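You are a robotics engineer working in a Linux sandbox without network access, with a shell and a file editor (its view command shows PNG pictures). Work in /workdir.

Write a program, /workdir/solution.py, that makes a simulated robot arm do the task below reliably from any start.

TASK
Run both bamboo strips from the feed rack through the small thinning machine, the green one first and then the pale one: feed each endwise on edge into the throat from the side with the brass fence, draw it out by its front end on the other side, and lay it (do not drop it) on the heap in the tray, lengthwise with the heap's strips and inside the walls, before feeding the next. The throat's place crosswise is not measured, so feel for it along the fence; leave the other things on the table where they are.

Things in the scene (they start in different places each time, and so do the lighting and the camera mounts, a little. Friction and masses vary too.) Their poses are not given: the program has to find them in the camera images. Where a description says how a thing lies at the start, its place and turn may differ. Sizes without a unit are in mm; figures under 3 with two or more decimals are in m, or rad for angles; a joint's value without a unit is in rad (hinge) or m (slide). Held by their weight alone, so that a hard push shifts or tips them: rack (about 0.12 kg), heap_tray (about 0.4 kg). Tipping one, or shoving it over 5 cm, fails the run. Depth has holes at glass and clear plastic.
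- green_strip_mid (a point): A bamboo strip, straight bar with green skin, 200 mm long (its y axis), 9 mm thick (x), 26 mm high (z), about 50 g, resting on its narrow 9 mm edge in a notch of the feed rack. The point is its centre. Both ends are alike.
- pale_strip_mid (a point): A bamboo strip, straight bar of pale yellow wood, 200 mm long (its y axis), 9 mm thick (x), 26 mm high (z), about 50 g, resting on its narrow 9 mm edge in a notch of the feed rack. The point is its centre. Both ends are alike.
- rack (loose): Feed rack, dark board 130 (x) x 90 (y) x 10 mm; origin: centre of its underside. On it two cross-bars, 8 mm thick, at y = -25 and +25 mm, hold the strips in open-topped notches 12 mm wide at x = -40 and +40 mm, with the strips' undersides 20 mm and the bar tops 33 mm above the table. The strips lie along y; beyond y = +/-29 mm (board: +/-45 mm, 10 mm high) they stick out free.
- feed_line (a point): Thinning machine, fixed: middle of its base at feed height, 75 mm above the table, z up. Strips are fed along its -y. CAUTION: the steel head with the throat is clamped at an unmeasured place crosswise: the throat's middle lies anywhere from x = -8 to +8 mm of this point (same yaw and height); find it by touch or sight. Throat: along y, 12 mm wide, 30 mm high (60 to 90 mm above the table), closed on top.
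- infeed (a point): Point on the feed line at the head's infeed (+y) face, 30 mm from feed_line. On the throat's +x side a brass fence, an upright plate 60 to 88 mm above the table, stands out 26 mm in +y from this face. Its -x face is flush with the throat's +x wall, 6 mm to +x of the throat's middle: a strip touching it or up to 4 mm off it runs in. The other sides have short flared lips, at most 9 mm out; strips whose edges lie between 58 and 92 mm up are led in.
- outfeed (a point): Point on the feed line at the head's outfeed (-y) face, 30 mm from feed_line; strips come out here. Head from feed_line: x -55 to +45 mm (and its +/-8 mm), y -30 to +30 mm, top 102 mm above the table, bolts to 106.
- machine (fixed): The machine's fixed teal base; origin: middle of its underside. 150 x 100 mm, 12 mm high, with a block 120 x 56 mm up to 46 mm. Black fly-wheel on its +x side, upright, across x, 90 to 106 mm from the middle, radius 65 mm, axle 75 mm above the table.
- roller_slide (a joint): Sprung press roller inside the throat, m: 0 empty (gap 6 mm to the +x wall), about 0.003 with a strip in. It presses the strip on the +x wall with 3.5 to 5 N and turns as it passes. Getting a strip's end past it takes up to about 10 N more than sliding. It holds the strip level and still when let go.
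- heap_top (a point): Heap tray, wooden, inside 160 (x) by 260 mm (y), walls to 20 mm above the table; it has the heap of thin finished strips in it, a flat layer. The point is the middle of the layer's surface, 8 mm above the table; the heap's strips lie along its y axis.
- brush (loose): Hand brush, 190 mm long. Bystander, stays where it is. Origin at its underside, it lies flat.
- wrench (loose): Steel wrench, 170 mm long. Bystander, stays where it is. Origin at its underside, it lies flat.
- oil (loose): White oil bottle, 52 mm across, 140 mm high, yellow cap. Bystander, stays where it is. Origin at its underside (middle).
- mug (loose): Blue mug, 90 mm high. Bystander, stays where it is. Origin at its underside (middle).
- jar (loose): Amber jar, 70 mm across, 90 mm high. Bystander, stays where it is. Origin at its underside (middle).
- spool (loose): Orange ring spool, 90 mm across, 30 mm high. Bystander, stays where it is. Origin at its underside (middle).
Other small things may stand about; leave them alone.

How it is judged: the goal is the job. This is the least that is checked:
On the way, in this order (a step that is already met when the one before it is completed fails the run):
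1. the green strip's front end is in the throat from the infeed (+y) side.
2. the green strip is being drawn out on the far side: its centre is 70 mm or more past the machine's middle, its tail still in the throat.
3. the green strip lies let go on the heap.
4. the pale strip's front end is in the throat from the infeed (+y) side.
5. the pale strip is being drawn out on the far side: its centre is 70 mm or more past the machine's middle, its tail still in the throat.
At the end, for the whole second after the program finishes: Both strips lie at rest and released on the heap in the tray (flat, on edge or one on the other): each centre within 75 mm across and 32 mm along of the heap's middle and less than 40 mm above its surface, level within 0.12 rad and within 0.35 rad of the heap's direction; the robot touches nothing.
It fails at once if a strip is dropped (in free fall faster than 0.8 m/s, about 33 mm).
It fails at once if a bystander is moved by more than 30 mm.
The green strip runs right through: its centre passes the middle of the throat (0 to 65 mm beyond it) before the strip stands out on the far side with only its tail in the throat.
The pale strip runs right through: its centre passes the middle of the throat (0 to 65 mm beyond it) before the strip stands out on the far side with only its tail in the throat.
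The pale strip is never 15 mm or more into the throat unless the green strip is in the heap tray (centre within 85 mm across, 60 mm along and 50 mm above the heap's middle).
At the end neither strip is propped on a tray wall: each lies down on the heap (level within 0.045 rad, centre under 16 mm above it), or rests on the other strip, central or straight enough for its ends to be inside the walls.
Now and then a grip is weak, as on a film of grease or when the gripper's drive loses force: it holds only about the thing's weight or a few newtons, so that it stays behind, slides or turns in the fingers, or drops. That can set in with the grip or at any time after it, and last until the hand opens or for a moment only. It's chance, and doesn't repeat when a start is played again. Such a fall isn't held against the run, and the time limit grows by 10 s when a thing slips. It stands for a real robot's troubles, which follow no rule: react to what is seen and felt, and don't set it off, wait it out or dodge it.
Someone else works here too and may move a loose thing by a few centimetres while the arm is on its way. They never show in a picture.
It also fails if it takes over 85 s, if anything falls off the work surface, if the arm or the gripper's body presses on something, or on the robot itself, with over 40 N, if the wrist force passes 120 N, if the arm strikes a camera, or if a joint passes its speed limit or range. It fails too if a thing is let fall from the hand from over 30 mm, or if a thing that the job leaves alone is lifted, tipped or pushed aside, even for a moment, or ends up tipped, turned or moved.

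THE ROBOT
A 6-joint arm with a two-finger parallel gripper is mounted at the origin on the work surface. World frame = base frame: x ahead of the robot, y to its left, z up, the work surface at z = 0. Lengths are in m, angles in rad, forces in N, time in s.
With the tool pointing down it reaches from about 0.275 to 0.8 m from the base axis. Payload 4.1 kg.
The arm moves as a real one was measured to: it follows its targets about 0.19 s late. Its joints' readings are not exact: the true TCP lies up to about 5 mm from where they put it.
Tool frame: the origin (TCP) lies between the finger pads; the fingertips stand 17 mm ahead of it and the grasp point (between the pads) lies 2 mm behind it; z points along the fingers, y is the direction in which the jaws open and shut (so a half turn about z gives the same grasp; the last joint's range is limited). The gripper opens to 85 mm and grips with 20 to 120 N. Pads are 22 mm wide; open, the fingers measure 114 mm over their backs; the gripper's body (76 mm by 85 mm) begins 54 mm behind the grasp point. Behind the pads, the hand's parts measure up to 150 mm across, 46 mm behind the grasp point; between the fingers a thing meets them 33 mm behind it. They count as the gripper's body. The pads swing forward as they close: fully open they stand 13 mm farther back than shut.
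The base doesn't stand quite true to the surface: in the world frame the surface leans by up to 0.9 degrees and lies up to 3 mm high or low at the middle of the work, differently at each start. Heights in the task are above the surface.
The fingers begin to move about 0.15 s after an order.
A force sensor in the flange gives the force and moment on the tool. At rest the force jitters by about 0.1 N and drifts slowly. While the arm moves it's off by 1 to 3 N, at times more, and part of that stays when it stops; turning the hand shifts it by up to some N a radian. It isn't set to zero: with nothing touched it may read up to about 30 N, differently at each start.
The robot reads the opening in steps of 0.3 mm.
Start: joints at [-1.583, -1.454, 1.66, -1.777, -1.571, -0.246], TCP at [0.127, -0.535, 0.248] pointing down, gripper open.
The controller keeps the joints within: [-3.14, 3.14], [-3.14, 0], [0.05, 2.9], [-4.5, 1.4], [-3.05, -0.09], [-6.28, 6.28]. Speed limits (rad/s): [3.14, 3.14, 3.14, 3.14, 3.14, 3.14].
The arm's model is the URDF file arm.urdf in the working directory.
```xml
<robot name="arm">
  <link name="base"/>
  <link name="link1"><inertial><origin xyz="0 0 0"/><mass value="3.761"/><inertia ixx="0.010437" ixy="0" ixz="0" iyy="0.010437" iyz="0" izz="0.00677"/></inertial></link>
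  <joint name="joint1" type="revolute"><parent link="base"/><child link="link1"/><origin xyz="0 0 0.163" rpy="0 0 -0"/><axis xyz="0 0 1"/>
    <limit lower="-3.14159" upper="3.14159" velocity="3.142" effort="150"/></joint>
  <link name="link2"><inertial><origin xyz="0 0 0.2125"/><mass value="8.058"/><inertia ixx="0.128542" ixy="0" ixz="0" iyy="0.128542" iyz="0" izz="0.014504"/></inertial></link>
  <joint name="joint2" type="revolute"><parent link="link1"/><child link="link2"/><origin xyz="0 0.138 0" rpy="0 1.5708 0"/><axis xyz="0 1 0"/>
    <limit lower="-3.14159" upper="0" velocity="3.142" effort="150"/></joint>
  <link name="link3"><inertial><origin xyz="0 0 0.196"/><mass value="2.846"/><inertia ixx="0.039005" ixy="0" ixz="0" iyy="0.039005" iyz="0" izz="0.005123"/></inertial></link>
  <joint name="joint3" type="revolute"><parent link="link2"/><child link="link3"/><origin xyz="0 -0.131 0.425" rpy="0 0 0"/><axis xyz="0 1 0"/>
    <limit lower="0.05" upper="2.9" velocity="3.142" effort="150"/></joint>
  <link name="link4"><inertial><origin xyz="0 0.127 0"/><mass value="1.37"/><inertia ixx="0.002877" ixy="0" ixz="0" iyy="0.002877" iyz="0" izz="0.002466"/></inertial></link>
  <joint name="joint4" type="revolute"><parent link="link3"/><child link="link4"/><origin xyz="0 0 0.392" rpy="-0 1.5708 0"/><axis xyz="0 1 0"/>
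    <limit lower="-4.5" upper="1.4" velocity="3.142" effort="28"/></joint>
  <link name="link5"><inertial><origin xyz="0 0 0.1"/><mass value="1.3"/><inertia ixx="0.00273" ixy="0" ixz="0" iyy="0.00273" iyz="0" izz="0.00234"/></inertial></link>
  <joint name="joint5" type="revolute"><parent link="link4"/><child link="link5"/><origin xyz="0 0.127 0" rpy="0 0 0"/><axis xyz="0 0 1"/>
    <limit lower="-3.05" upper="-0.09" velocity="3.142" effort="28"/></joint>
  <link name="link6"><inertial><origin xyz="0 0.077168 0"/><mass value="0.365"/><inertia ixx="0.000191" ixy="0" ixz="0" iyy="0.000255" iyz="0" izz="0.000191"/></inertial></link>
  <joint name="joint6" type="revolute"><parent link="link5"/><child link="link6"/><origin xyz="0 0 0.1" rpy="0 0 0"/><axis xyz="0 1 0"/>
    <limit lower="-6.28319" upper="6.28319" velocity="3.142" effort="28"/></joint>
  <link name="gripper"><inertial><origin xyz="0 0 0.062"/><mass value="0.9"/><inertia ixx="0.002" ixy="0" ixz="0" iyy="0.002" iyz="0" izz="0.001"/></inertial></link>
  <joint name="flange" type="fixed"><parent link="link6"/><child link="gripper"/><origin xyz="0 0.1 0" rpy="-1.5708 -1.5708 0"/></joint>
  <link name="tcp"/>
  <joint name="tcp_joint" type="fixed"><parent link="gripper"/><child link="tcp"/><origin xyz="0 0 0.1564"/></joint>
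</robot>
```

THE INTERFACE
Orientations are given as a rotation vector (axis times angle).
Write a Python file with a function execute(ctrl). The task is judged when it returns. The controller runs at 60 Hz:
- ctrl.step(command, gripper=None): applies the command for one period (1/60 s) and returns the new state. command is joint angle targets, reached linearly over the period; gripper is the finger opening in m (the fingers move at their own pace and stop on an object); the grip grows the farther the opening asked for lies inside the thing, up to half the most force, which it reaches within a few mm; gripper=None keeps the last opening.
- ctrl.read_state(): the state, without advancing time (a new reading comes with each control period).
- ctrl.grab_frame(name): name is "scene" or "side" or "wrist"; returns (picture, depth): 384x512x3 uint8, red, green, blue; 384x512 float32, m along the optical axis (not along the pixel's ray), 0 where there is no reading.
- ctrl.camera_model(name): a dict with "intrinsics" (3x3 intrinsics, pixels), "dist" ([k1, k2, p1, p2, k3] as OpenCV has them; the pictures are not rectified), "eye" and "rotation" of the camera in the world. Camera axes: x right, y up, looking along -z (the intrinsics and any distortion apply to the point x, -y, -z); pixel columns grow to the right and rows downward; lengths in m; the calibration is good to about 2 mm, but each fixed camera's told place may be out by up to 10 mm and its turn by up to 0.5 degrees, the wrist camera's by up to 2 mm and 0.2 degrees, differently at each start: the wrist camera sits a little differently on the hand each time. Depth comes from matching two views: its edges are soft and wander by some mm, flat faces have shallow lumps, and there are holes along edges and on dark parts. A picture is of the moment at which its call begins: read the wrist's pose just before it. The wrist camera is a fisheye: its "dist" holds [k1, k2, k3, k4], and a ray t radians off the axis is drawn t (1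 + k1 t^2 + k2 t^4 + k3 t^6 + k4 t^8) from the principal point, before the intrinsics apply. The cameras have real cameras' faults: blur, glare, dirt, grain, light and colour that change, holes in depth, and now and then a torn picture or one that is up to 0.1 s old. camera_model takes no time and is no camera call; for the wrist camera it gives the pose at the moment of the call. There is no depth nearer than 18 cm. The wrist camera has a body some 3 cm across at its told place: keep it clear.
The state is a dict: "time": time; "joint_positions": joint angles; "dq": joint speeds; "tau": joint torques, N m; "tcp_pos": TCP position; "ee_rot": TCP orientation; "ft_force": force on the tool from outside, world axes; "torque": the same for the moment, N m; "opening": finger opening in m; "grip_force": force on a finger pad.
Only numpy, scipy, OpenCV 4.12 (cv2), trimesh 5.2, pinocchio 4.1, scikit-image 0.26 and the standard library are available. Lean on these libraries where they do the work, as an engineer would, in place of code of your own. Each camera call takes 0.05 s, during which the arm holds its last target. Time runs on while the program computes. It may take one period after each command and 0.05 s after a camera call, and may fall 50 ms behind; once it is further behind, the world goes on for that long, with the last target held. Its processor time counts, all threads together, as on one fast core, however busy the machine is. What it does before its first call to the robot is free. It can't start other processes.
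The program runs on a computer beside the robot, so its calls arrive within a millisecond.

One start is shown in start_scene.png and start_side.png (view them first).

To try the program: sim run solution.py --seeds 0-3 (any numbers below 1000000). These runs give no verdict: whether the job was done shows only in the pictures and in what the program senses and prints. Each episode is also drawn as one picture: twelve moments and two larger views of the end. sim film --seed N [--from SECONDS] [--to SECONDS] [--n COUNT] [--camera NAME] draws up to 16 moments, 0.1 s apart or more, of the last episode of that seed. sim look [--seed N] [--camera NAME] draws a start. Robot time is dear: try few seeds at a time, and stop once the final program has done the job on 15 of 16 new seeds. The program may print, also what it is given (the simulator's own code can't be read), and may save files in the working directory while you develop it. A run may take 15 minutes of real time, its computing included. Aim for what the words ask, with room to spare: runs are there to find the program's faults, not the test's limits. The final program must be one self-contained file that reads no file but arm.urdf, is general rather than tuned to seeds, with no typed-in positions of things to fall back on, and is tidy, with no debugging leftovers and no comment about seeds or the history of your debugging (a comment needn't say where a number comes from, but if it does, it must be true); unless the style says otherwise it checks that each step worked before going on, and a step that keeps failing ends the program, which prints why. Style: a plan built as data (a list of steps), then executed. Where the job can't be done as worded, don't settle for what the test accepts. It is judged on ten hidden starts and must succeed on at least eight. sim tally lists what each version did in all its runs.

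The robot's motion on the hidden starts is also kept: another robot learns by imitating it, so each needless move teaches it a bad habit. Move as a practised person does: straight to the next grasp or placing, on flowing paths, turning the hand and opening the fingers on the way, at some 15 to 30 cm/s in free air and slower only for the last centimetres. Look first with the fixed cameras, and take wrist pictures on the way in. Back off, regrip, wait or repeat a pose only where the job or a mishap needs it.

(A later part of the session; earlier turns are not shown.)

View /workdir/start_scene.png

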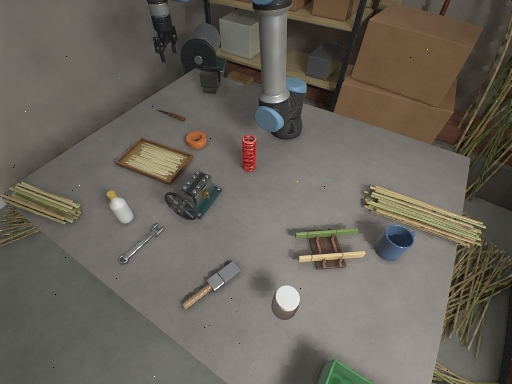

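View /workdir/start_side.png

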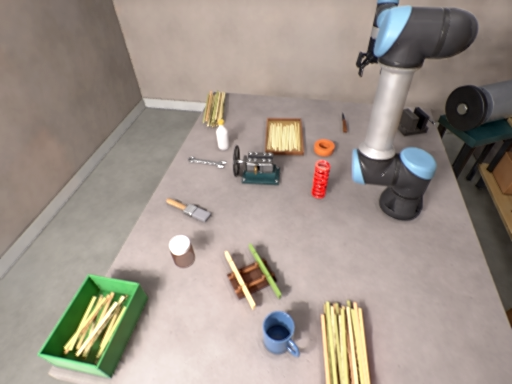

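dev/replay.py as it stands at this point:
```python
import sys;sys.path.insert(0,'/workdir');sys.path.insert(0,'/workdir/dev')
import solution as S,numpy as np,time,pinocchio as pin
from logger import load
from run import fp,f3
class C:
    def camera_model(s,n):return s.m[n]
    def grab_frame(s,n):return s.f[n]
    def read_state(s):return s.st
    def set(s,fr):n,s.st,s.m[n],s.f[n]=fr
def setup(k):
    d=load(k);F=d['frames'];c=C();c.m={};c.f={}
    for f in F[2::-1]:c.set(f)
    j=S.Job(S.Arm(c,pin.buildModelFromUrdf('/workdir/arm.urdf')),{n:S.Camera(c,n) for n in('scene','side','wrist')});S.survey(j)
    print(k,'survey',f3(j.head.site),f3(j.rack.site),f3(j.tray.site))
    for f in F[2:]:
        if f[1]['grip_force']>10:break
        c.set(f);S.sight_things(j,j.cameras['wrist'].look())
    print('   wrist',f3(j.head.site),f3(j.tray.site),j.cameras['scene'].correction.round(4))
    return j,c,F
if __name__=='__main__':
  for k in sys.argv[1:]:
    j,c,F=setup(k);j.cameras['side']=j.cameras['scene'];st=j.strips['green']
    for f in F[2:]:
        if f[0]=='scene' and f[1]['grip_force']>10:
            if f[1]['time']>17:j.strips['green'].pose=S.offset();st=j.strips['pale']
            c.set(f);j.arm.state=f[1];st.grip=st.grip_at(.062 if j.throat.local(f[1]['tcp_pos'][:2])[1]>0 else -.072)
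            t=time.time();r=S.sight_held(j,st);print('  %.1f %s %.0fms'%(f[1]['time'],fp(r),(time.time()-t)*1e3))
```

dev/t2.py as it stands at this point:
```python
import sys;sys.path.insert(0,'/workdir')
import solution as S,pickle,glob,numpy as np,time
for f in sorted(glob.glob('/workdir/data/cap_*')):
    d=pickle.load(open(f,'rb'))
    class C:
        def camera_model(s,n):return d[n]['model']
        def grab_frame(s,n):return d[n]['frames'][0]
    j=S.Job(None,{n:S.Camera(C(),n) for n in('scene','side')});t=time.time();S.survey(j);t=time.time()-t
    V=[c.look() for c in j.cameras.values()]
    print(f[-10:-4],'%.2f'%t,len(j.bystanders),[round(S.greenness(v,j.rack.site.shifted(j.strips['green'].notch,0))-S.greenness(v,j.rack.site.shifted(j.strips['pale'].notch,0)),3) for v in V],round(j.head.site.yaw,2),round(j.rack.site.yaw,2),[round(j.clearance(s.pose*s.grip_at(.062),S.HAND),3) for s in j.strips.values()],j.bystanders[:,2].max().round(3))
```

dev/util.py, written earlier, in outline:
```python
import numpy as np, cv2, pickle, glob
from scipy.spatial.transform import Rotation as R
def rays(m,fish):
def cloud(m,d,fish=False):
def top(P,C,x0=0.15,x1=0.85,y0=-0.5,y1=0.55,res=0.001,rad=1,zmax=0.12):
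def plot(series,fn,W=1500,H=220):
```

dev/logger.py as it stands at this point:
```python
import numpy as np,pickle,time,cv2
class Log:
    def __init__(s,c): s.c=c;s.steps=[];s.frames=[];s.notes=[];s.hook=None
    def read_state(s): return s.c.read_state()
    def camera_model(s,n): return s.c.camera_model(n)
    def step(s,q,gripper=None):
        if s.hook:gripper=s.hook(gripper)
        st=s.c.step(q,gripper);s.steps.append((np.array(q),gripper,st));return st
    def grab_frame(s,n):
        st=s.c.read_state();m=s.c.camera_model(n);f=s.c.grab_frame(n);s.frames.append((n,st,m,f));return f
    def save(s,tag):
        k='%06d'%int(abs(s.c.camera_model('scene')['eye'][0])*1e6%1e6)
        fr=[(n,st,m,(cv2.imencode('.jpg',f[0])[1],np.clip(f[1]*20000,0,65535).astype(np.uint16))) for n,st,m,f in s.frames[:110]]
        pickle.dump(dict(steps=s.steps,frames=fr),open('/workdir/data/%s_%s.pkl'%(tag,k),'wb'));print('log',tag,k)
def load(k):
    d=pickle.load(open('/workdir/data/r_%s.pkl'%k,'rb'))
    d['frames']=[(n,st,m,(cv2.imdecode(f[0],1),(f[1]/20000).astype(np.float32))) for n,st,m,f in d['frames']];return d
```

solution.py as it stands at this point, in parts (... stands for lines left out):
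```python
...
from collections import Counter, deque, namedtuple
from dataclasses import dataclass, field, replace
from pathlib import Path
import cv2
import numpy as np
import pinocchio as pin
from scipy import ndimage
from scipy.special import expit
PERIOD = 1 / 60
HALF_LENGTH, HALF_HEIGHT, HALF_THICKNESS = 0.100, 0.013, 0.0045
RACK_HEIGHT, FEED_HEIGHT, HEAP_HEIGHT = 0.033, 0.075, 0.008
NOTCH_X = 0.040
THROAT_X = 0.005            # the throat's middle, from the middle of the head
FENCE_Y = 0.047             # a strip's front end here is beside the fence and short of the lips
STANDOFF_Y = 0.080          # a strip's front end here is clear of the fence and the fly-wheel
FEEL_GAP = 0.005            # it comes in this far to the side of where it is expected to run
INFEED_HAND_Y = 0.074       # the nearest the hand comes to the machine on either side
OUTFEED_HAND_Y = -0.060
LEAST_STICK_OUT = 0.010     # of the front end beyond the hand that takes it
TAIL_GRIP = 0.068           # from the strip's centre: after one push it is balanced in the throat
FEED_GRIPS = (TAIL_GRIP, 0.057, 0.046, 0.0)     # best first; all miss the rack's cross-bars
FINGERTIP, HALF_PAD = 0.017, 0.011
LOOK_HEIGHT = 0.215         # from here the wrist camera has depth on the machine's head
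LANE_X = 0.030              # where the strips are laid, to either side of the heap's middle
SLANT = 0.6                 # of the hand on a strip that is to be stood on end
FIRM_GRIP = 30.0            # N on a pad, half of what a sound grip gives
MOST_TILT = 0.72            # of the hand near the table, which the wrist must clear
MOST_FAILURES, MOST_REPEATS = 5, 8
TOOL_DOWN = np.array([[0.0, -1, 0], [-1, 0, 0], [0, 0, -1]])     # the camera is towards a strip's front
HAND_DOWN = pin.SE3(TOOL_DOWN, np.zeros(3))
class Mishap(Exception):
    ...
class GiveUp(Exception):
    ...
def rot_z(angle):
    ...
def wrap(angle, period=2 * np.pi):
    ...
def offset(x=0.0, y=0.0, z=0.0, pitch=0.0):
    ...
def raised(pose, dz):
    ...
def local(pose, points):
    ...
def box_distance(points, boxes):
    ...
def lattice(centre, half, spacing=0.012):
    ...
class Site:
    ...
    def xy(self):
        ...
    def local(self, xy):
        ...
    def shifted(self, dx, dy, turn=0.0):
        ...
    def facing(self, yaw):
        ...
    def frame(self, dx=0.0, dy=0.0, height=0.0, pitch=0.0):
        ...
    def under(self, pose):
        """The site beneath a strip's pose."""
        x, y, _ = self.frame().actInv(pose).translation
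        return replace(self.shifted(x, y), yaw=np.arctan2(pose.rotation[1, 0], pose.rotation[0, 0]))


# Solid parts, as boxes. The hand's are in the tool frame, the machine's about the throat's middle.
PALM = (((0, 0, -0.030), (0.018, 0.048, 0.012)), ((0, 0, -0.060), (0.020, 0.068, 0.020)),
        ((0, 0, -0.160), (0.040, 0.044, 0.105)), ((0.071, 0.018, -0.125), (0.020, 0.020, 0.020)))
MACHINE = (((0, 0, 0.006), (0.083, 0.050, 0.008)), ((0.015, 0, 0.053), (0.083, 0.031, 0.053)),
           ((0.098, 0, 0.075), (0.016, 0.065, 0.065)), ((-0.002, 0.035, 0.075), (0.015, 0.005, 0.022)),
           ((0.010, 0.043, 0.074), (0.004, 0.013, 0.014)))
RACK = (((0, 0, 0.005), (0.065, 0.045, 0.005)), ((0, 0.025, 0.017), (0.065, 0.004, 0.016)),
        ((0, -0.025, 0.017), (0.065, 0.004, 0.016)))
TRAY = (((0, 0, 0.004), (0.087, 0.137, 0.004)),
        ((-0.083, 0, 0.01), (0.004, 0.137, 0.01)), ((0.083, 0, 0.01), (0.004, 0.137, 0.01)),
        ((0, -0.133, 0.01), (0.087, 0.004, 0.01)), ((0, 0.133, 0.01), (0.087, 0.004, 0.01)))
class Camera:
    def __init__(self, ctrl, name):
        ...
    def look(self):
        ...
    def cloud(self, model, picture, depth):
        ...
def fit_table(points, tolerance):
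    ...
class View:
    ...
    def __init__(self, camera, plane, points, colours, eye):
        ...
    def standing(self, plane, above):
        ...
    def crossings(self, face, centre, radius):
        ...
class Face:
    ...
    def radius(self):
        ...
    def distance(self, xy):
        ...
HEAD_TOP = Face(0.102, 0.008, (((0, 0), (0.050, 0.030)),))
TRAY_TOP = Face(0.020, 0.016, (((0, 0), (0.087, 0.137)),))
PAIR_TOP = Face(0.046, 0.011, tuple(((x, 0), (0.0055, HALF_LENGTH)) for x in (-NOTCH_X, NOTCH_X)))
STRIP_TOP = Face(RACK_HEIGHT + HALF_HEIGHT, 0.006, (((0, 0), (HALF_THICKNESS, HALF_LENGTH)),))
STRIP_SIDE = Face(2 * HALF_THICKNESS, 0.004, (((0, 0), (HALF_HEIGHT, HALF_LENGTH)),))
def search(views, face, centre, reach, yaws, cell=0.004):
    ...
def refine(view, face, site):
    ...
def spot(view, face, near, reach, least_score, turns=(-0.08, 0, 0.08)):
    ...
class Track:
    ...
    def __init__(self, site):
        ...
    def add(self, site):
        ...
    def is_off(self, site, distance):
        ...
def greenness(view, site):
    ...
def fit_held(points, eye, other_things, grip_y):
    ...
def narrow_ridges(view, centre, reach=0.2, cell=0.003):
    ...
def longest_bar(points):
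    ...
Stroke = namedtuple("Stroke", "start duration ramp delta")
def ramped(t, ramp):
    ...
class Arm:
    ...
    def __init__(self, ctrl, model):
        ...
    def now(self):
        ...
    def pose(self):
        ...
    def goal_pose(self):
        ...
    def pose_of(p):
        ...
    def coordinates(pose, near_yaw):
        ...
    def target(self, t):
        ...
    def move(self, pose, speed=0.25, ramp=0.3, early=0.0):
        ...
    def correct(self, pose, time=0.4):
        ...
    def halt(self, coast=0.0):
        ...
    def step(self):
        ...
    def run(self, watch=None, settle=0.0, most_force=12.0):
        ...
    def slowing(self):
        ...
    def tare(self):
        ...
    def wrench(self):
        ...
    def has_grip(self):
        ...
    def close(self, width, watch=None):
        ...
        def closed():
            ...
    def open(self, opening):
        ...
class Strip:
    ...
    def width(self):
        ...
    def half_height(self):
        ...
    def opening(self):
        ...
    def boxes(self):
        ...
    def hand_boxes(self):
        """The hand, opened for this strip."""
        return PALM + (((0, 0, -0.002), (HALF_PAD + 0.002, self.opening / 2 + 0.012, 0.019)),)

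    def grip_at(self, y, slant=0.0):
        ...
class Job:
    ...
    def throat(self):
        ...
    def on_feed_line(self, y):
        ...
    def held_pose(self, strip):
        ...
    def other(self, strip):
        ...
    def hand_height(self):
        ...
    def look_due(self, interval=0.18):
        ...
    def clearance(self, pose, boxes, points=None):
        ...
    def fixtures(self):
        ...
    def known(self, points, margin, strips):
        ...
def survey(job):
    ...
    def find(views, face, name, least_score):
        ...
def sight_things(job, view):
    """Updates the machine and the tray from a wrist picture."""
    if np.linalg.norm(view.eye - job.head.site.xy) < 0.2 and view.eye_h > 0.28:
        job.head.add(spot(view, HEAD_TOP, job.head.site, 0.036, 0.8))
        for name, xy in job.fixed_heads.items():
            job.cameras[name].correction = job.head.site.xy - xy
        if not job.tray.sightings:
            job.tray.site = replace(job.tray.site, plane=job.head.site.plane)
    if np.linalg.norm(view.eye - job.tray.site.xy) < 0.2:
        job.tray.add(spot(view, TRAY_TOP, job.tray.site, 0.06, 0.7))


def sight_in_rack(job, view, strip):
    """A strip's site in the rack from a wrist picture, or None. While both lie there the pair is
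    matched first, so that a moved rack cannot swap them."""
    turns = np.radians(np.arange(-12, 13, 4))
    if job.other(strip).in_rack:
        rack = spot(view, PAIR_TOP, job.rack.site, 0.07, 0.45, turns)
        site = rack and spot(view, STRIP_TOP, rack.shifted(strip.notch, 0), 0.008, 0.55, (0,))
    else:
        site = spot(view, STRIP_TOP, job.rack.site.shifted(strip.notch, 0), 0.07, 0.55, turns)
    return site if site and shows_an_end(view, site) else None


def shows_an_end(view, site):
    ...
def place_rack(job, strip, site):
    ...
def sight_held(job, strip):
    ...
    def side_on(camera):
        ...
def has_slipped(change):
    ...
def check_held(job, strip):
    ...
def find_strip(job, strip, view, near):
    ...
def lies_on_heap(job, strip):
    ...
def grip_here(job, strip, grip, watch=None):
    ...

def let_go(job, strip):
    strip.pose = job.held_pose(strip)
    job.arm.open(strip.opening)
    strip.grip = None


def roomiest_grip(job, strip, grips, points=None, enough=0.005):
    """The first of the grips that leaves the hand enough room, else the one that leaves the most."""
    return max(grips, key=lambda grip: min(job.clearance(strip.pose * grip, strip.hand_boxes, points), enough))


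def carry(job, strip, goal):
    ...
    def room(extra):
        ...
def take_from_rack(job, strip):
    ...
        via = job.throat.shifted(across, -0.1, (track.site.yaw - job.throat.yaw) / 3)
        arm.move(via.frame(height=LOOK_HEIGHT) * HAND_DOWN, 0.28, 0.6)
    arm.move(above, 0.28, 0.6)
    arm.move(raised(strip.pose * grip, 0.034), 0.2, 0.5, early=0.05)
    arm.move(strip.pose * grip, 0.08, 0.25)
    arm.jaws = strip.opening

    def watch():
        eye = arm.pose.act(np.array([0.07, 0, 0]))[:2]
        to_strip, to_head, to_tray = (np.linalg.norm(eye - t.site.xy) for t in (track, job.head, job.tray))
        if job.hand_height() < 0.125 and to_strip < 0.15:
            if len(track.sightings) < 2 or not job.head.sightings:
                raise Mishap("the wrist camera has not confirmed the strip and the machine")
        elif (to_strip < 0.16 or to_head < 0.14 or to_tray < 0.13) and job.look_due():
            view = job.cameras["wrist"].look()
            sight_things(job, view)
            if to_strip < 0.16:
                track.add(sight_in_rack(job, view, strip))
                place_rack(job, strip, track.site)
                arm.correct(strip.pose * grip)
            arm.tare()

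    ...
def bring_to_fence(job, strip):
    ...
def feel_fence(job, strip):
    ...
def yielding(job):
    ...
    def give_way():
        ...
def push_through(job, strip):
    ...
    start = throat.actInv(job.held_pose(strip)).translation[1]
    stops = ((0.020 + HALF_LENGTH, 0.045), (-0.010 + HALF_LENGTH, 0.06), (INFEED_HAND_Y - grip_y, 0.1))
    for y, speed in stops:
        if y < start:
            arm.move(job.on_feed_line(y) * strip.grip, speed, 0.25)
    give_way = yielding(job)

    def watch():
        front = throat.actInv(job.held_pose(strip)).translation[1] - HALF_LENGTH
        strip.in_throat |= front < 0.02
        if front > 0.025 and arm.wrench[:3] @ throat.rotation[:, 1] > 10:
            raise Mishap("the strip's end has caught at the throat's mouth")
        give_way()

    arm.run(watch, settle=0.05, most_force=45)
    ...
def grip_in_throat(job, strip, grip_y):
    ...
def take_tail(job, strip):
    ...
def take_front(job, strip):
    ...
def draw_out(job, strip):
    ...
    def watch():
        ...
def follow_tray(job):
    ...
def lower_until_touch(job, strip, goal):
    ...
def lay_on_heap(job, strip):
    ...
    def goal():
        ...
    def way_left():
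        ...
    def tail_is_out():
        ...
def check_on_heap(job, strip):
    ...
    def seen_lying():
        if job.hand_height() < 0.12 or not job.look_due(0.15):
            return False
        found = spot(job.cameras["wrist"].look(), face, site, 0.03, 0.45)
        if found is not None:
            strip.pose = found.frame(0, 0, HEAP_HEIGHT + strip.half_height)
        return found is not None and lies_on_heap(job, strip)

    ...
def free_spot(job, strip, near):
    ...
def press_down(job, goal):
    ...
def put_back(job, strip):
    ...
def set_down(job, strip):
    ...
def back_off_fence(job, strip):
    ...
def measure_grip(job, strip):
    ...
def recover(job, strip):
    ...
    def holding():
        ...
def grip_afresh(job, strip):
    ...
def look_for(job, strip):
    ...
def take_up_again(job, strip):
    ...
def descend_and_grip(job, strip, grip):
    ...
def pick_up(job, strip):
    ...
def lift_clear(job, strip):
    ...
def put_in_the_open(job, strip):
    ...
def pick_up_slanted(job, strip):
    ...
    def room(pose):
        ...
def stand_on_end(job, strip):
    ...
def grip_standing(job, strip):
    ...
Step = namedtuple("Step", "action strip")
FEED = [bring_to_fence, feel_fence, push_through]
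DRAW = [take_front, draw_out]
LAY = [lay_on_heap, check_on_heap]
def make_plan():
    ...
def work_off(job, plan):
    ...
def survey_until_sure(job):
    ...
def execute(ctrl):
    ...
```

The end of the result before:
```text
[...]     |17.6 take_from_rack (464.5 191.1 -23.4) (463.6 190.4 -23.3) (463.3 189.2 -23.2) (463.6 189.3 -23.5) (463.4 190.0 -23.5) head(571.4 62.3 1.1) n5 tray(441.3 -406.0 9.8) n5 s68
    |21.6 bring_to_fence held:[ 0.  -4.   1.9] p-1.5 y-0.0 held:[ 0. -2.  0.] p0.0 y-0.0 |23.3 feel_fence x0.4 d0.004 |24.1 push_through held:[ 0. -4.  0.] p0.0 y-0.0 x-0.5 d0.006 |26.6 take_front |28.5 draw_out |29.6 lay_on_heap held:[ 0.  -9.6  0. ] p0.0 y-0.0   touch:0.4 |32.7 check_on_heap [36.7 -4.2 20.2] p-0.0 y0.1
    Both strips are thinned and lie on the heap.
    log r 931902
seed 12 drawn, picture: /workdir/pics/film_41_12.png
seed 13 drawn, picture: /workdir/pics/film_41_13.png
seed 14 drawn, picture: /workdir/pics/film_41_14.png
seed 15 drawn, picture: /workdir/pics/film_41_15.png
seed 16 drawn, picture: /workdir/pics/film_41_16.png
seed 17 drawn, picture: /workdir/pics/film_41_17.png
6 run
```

```bash
cd /workdir/dev; cat > t5.py <<'E'
from replay import *
import cv2
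j,c,F=setup('917622');st=j.strips['green'];out=[]
for f in F[2:]:
    if f[0]=='wrist' and 3<f[1]['time']<6.3:
        c.set(f);v=j.cameras['wrist'].look()
        r,sc=S.search([v],S.PAIR_TOP,j.rack.site.xy,.07,j.rack.site.yaw+np.radians(np.arange(-12,13,4)));r=S.refine(v,S.PAIR_TOP,r)
        s,s2=S.search([v],S.STRIP_TOP,r.shifted(st.notch,0).xy,.008,[r.yaw]);s=S.refine(v,S.STRIP_TOP,s)
        print(round(f[1]['time'],2),f[1]['tcp_pos'].round(3),round(sc,2),f3(r),round(s2,2),f3(s),S.shows_an_end(v,s))
        out.append(np.vstack([cv2.resize(f[3][0][80:260,160:340,::-1],None,fx=2,fy=2),cv2.resize(cv2.applyColorMap(np.clip((f[3][1][80:260,160:340]-.15)*1000,0,255).astype(np.uint8),cv2.COLORMAP_TURBO),None,fx=2,fy=2)]))
S.place_rack(j,st,s);print(S.find_strip(j,st,v,s.xy))
for y in S.FEED_GRIPS:
    p=st.pose*st.grip_at(y);d=S.box_distance(S.local(p,j.clutter),st.hand_boxes);print(y,d.min().round(4),S.local(st.pose,j.clutter[d.argmin()]).round(3),d.argmin(),len(j.clutter))
cv2.imwrite('m1.png',np.hstack(out[-5:]))
for f in F:
    if f[0]=='wrist' and 22<f[1]['time']<26:
        c.set(f);v=j.cameras['wrist'].look();print(round(f[1]['time'],2),f[1]['tcp_pos'].round(3),v.plane.round(4),round(v.plane@[*j.tray.site.xy,1],4))
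print(j.tray.site.plane@[*j.tray.site.xy,1])
E
python t5.py
```

View /workdir/dev/m1.png

```text
917622 survey (502.8 106.3 0.7) (588.3 328.4 -15.9) (580.0 -238.5 -10.1)
   wrist (505.9 103.8 -0.4) (580.0 -238.5 -10.1) [ 0.0031 -0.0025]
3.25 [0.543 0.041 0.21 ] 0.01 (521.1 261.4 -28.1) 0.0 (556.4 234.5 -28.1) False
3.43 [0.559 0.087 0.209] 0.04 (534.4 307.4 -27.8) 0.02 (562.0 289.0 -28.7) False
3.62 [0.574 0.136 0.208] 0.06 (606.2 300.7 -29.9) 0.04 (633.1 277.7 -31.0) False
3.8 [0.588 0.185 0.207] 0.19 (587.4 325.5 -13.3) 0.07 (625.1 317.8 -14.0) True
3.98 [0.603 0.234 0.206] 0.37 (590.3 326.1 -15.1) 0.26 (630.2 317.3 -15.5) True
4.17 [0.615 0.278 0.2  ] 0.52 (590.7 325.9 -15.5) 0.42 (630.7 319.7 -16.3) True
4.35 [0.623 0.306 0.179] 0.58 (590.5 325.2 -15.6) 0.48 (630.0 319.6 -15.2) True
4.53 [0.626 0.316 0.146] 0.6 (590.5 326.2 -15.8) 0.51 (630.4 320.4 -16.4) True
6.17 [0.643 0.391 0.228] 0.78 (591.1 324.5 -15.8) 0.82 (631.3 318.3 -16.0) True
True
0.068 -0.0016 [0.066 0.06  0.054] 2136 8078
0.057 -0.0026 [0.065 0.046 0.054] 1952 8078
0.046 -0.0026 [0.065 0.046 0.054] 1952 8078
0.0 0.0039 [-0.011  0.017 -0.008] 1647 8078
23.6 [ 0.604 -0.269  0.132] [ 0.0175 -0.0139 -0.0059] 0.0076
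23.77 [ 0.609 -0.236  0.158] [ 0.0174 -0.0138 -0.0003] 0.0131
23.93 [ 0.613 -0.206  0.181] [ 0.0174 -0.0139 -0.0018] 0.0116
24.12 [ 0.616 -0.188  0.195] [ 0.018  -0.0135 -0.0059] 0.0078
24.3 [ 0.614 -0.179  0.198] [ 0.0179 -0.0139 -0.0059] 0.0077
24.48 [ 0.605 -0.157  0.201] [ 0.0184 -0.0129 -0.0057] 0.008
24.67 [ 0.59  -0.119  0.206] [ 0.0186 -0.0132 -0.0058] 0.0081
24.85 [ 0.571 -0.074  0.211] [ 0.0187 -0.0122 -0.0054] 0.0083
25.27 [0.544 0.038 0.219] [ 0.0195 -0.011  -0.0052] 0.0087
25.45 [0.545 0.086 0.219] [ 0.0193 -0.0099 -0.005 ] 0.0086
25.63 [0.549 0.137 0.218] [ 0.0197 -0.0093 -0.0052] 0.0085
25.82 [0.554 0.188 0.217] [ 0.0197 -0.0085 -0.0053] 0.0082
0.00825751825966028
```

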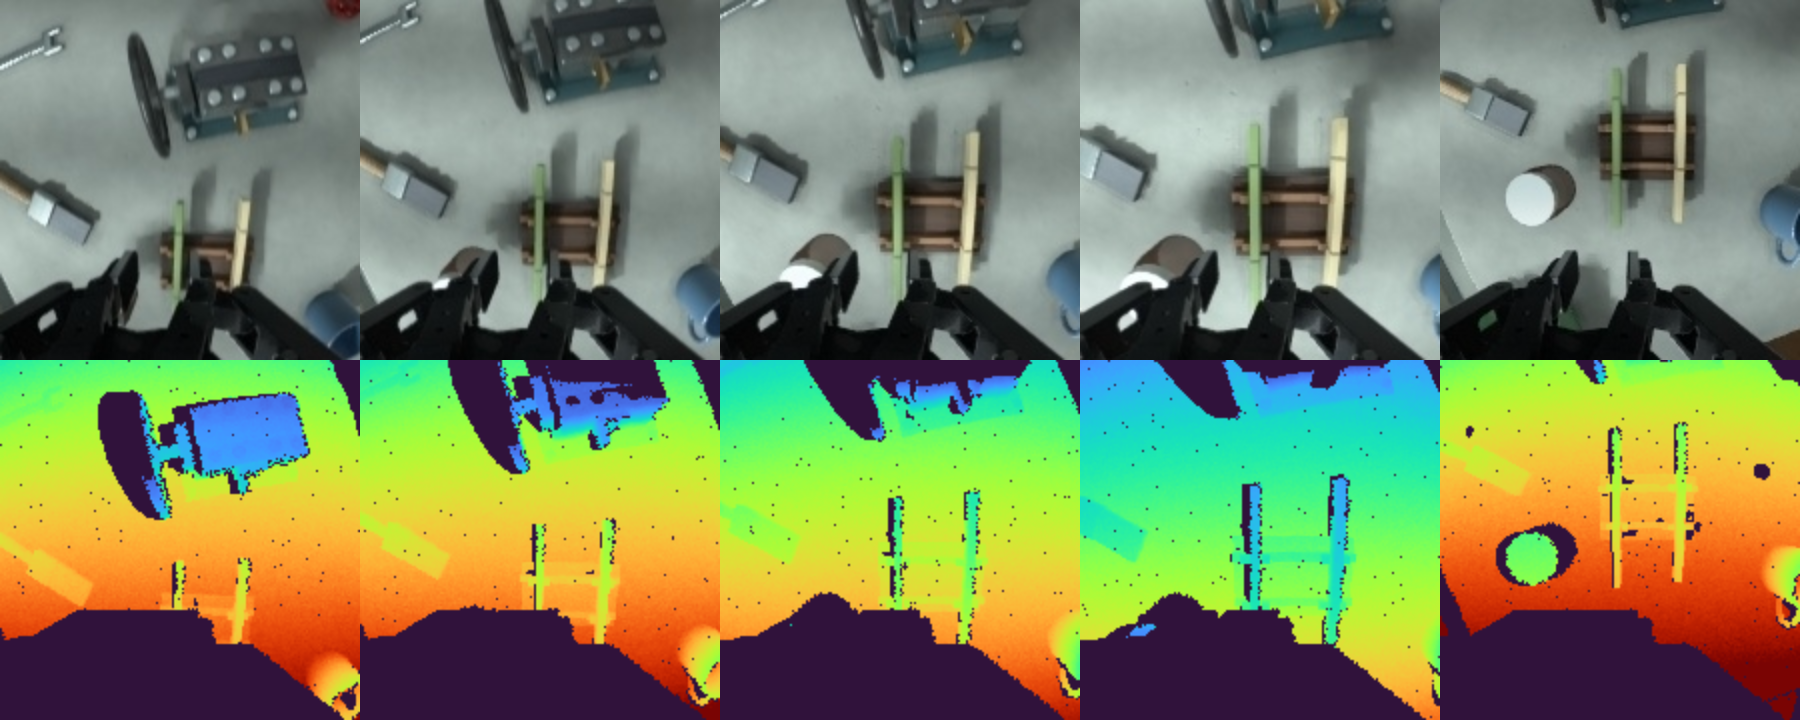

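```bash
cd /workdir; python - <<'E'
s=open('solution.py').read()
def rep(a,b):
    global s
    assert s.count(a)==1,a
    s=s.replace(a,b)
def between(a,b,new):
    global s
    i=s.index(a);j=s.index(b,i);s=s[:i]+new+s[j:]
between("PALM = (","MACHINE = (","""PALM = (((0, 0, -0.072), (0.020, 0.069, 0.016)), ((0, 0, -0.160), (0.040, 0.044, 0.105)),
        ((0.071, 0.018, -0.125), (0.020, 0.020, 0.020)))
""")
rep('''        """The hand, opened for this strip."""
        return PALM + (((0, 0, -0.002), (HALF_PAD + 0.002, self.opening / 2 + 0.012, 0.019)),)''','''        """The hand, opened for this strip. Its fingers widen towards the palm."""
        half = self.opening / 2
        return PALM + (((0, 0, 0), (HALF_PAD + 0.002, half + 0.012, FINGERTIP)),
                       ((0, 0, -0.028), (0.020, half + 0.032, 0.011)),
                       ((0, 0, -0.048), (0.020, half + 0.042, 0.009)))''')
rep("job.rack.site, 0.07, 0.45, turns)","job.rack.site, 0.07, 0.4, turns)")
rep("0.008, 0.55, (0,))","0.008, 0.35, (0,))")
rep("0.07, 0.55, turns)","0.07, 0.4, turns)")
rep("strip.pose = found.frame(0, 0, HEAP","strip.pose = replace(found, plane=site.plane).frame(0, 0, HEAP")
rep("""        for name, xy in job.fixed_heads.items():""","""        job.bystanders[:, :2] += job.head.site.xy - job.fixed_heads["scene"] - job.cameras["scene"].correction
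        for name, xy in job.fixed_heads.items():""")
rep("enough=0.005","enough=0.004")
rep("""    def watch():
        eye = ""","""    def watch():
        nonlocal grip
        eye = """)
rep("""                arm.correct(strip.pose * grip)
""","""                if track.sightings and job.clearance(strip.pose * grip, strip.hand_boxes) < 0:
                    grip = roomiest_grip(job, strip, map(strip.grip_at, FEED_GRIPS))
                arm.correct(strip.pose * grip)
""")
open('solution.py','w').write(s)
E
python dev/t2.py | cut -c1-10 >/dev/null 2>&1; cd dev; cat > sp.py <<'E'
from util import *
import sys
d=pickle.load(open('/workdir/data/r_%s.pkl'%sys.argv[1],'rb'))
S=d['steps'];t=np.array([s[2]['time'] for s in S]);g=lambda k:np.array([s[2][k] for s in S]);k=t<19;t=t[k];g0=g;g=lambda n:g0(n)[k]
v=np.gradient(g('tcp_pos'),t,axis=0)
plot([('speed',t,np.linalg.norm(v,axis=1)),('v',t,v),('z',t,g('tcp_pos')[:,2]),('F',t,g('ft_force')-g('ft_force')[0]),('open',t,g('opening'))],'m1.png',W=1800)
E
python sp.py 946736
```

View /workdir/dev/m1.png

```text
Traceback (most recent call last):
  File "/workdir/dev/t2.py", line 10, in <module>
    print(f[-10:-4],'%.2f'%t,len(j.bystanders),[round(S.greenness(v,j.rack.site.shifted(j.strips['green'].notch,0))-S.greenness(v,j.rack.site.shifted(j.strips['pale'].notch,0)),3) for v in V],round(j.head.site.yaw,2),round(j.rack.site.yaw,2),[round(j.clearance(s.pose*s.grip_at(.062),S.HAND),3) for s in j.strips.values()],j.bystanders[:,2].max().round(3))
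                                                                                                                                                                                                                                                                                            ^^^^^^
AttributeError: module 'solution' has no attribute 'HAND'
```

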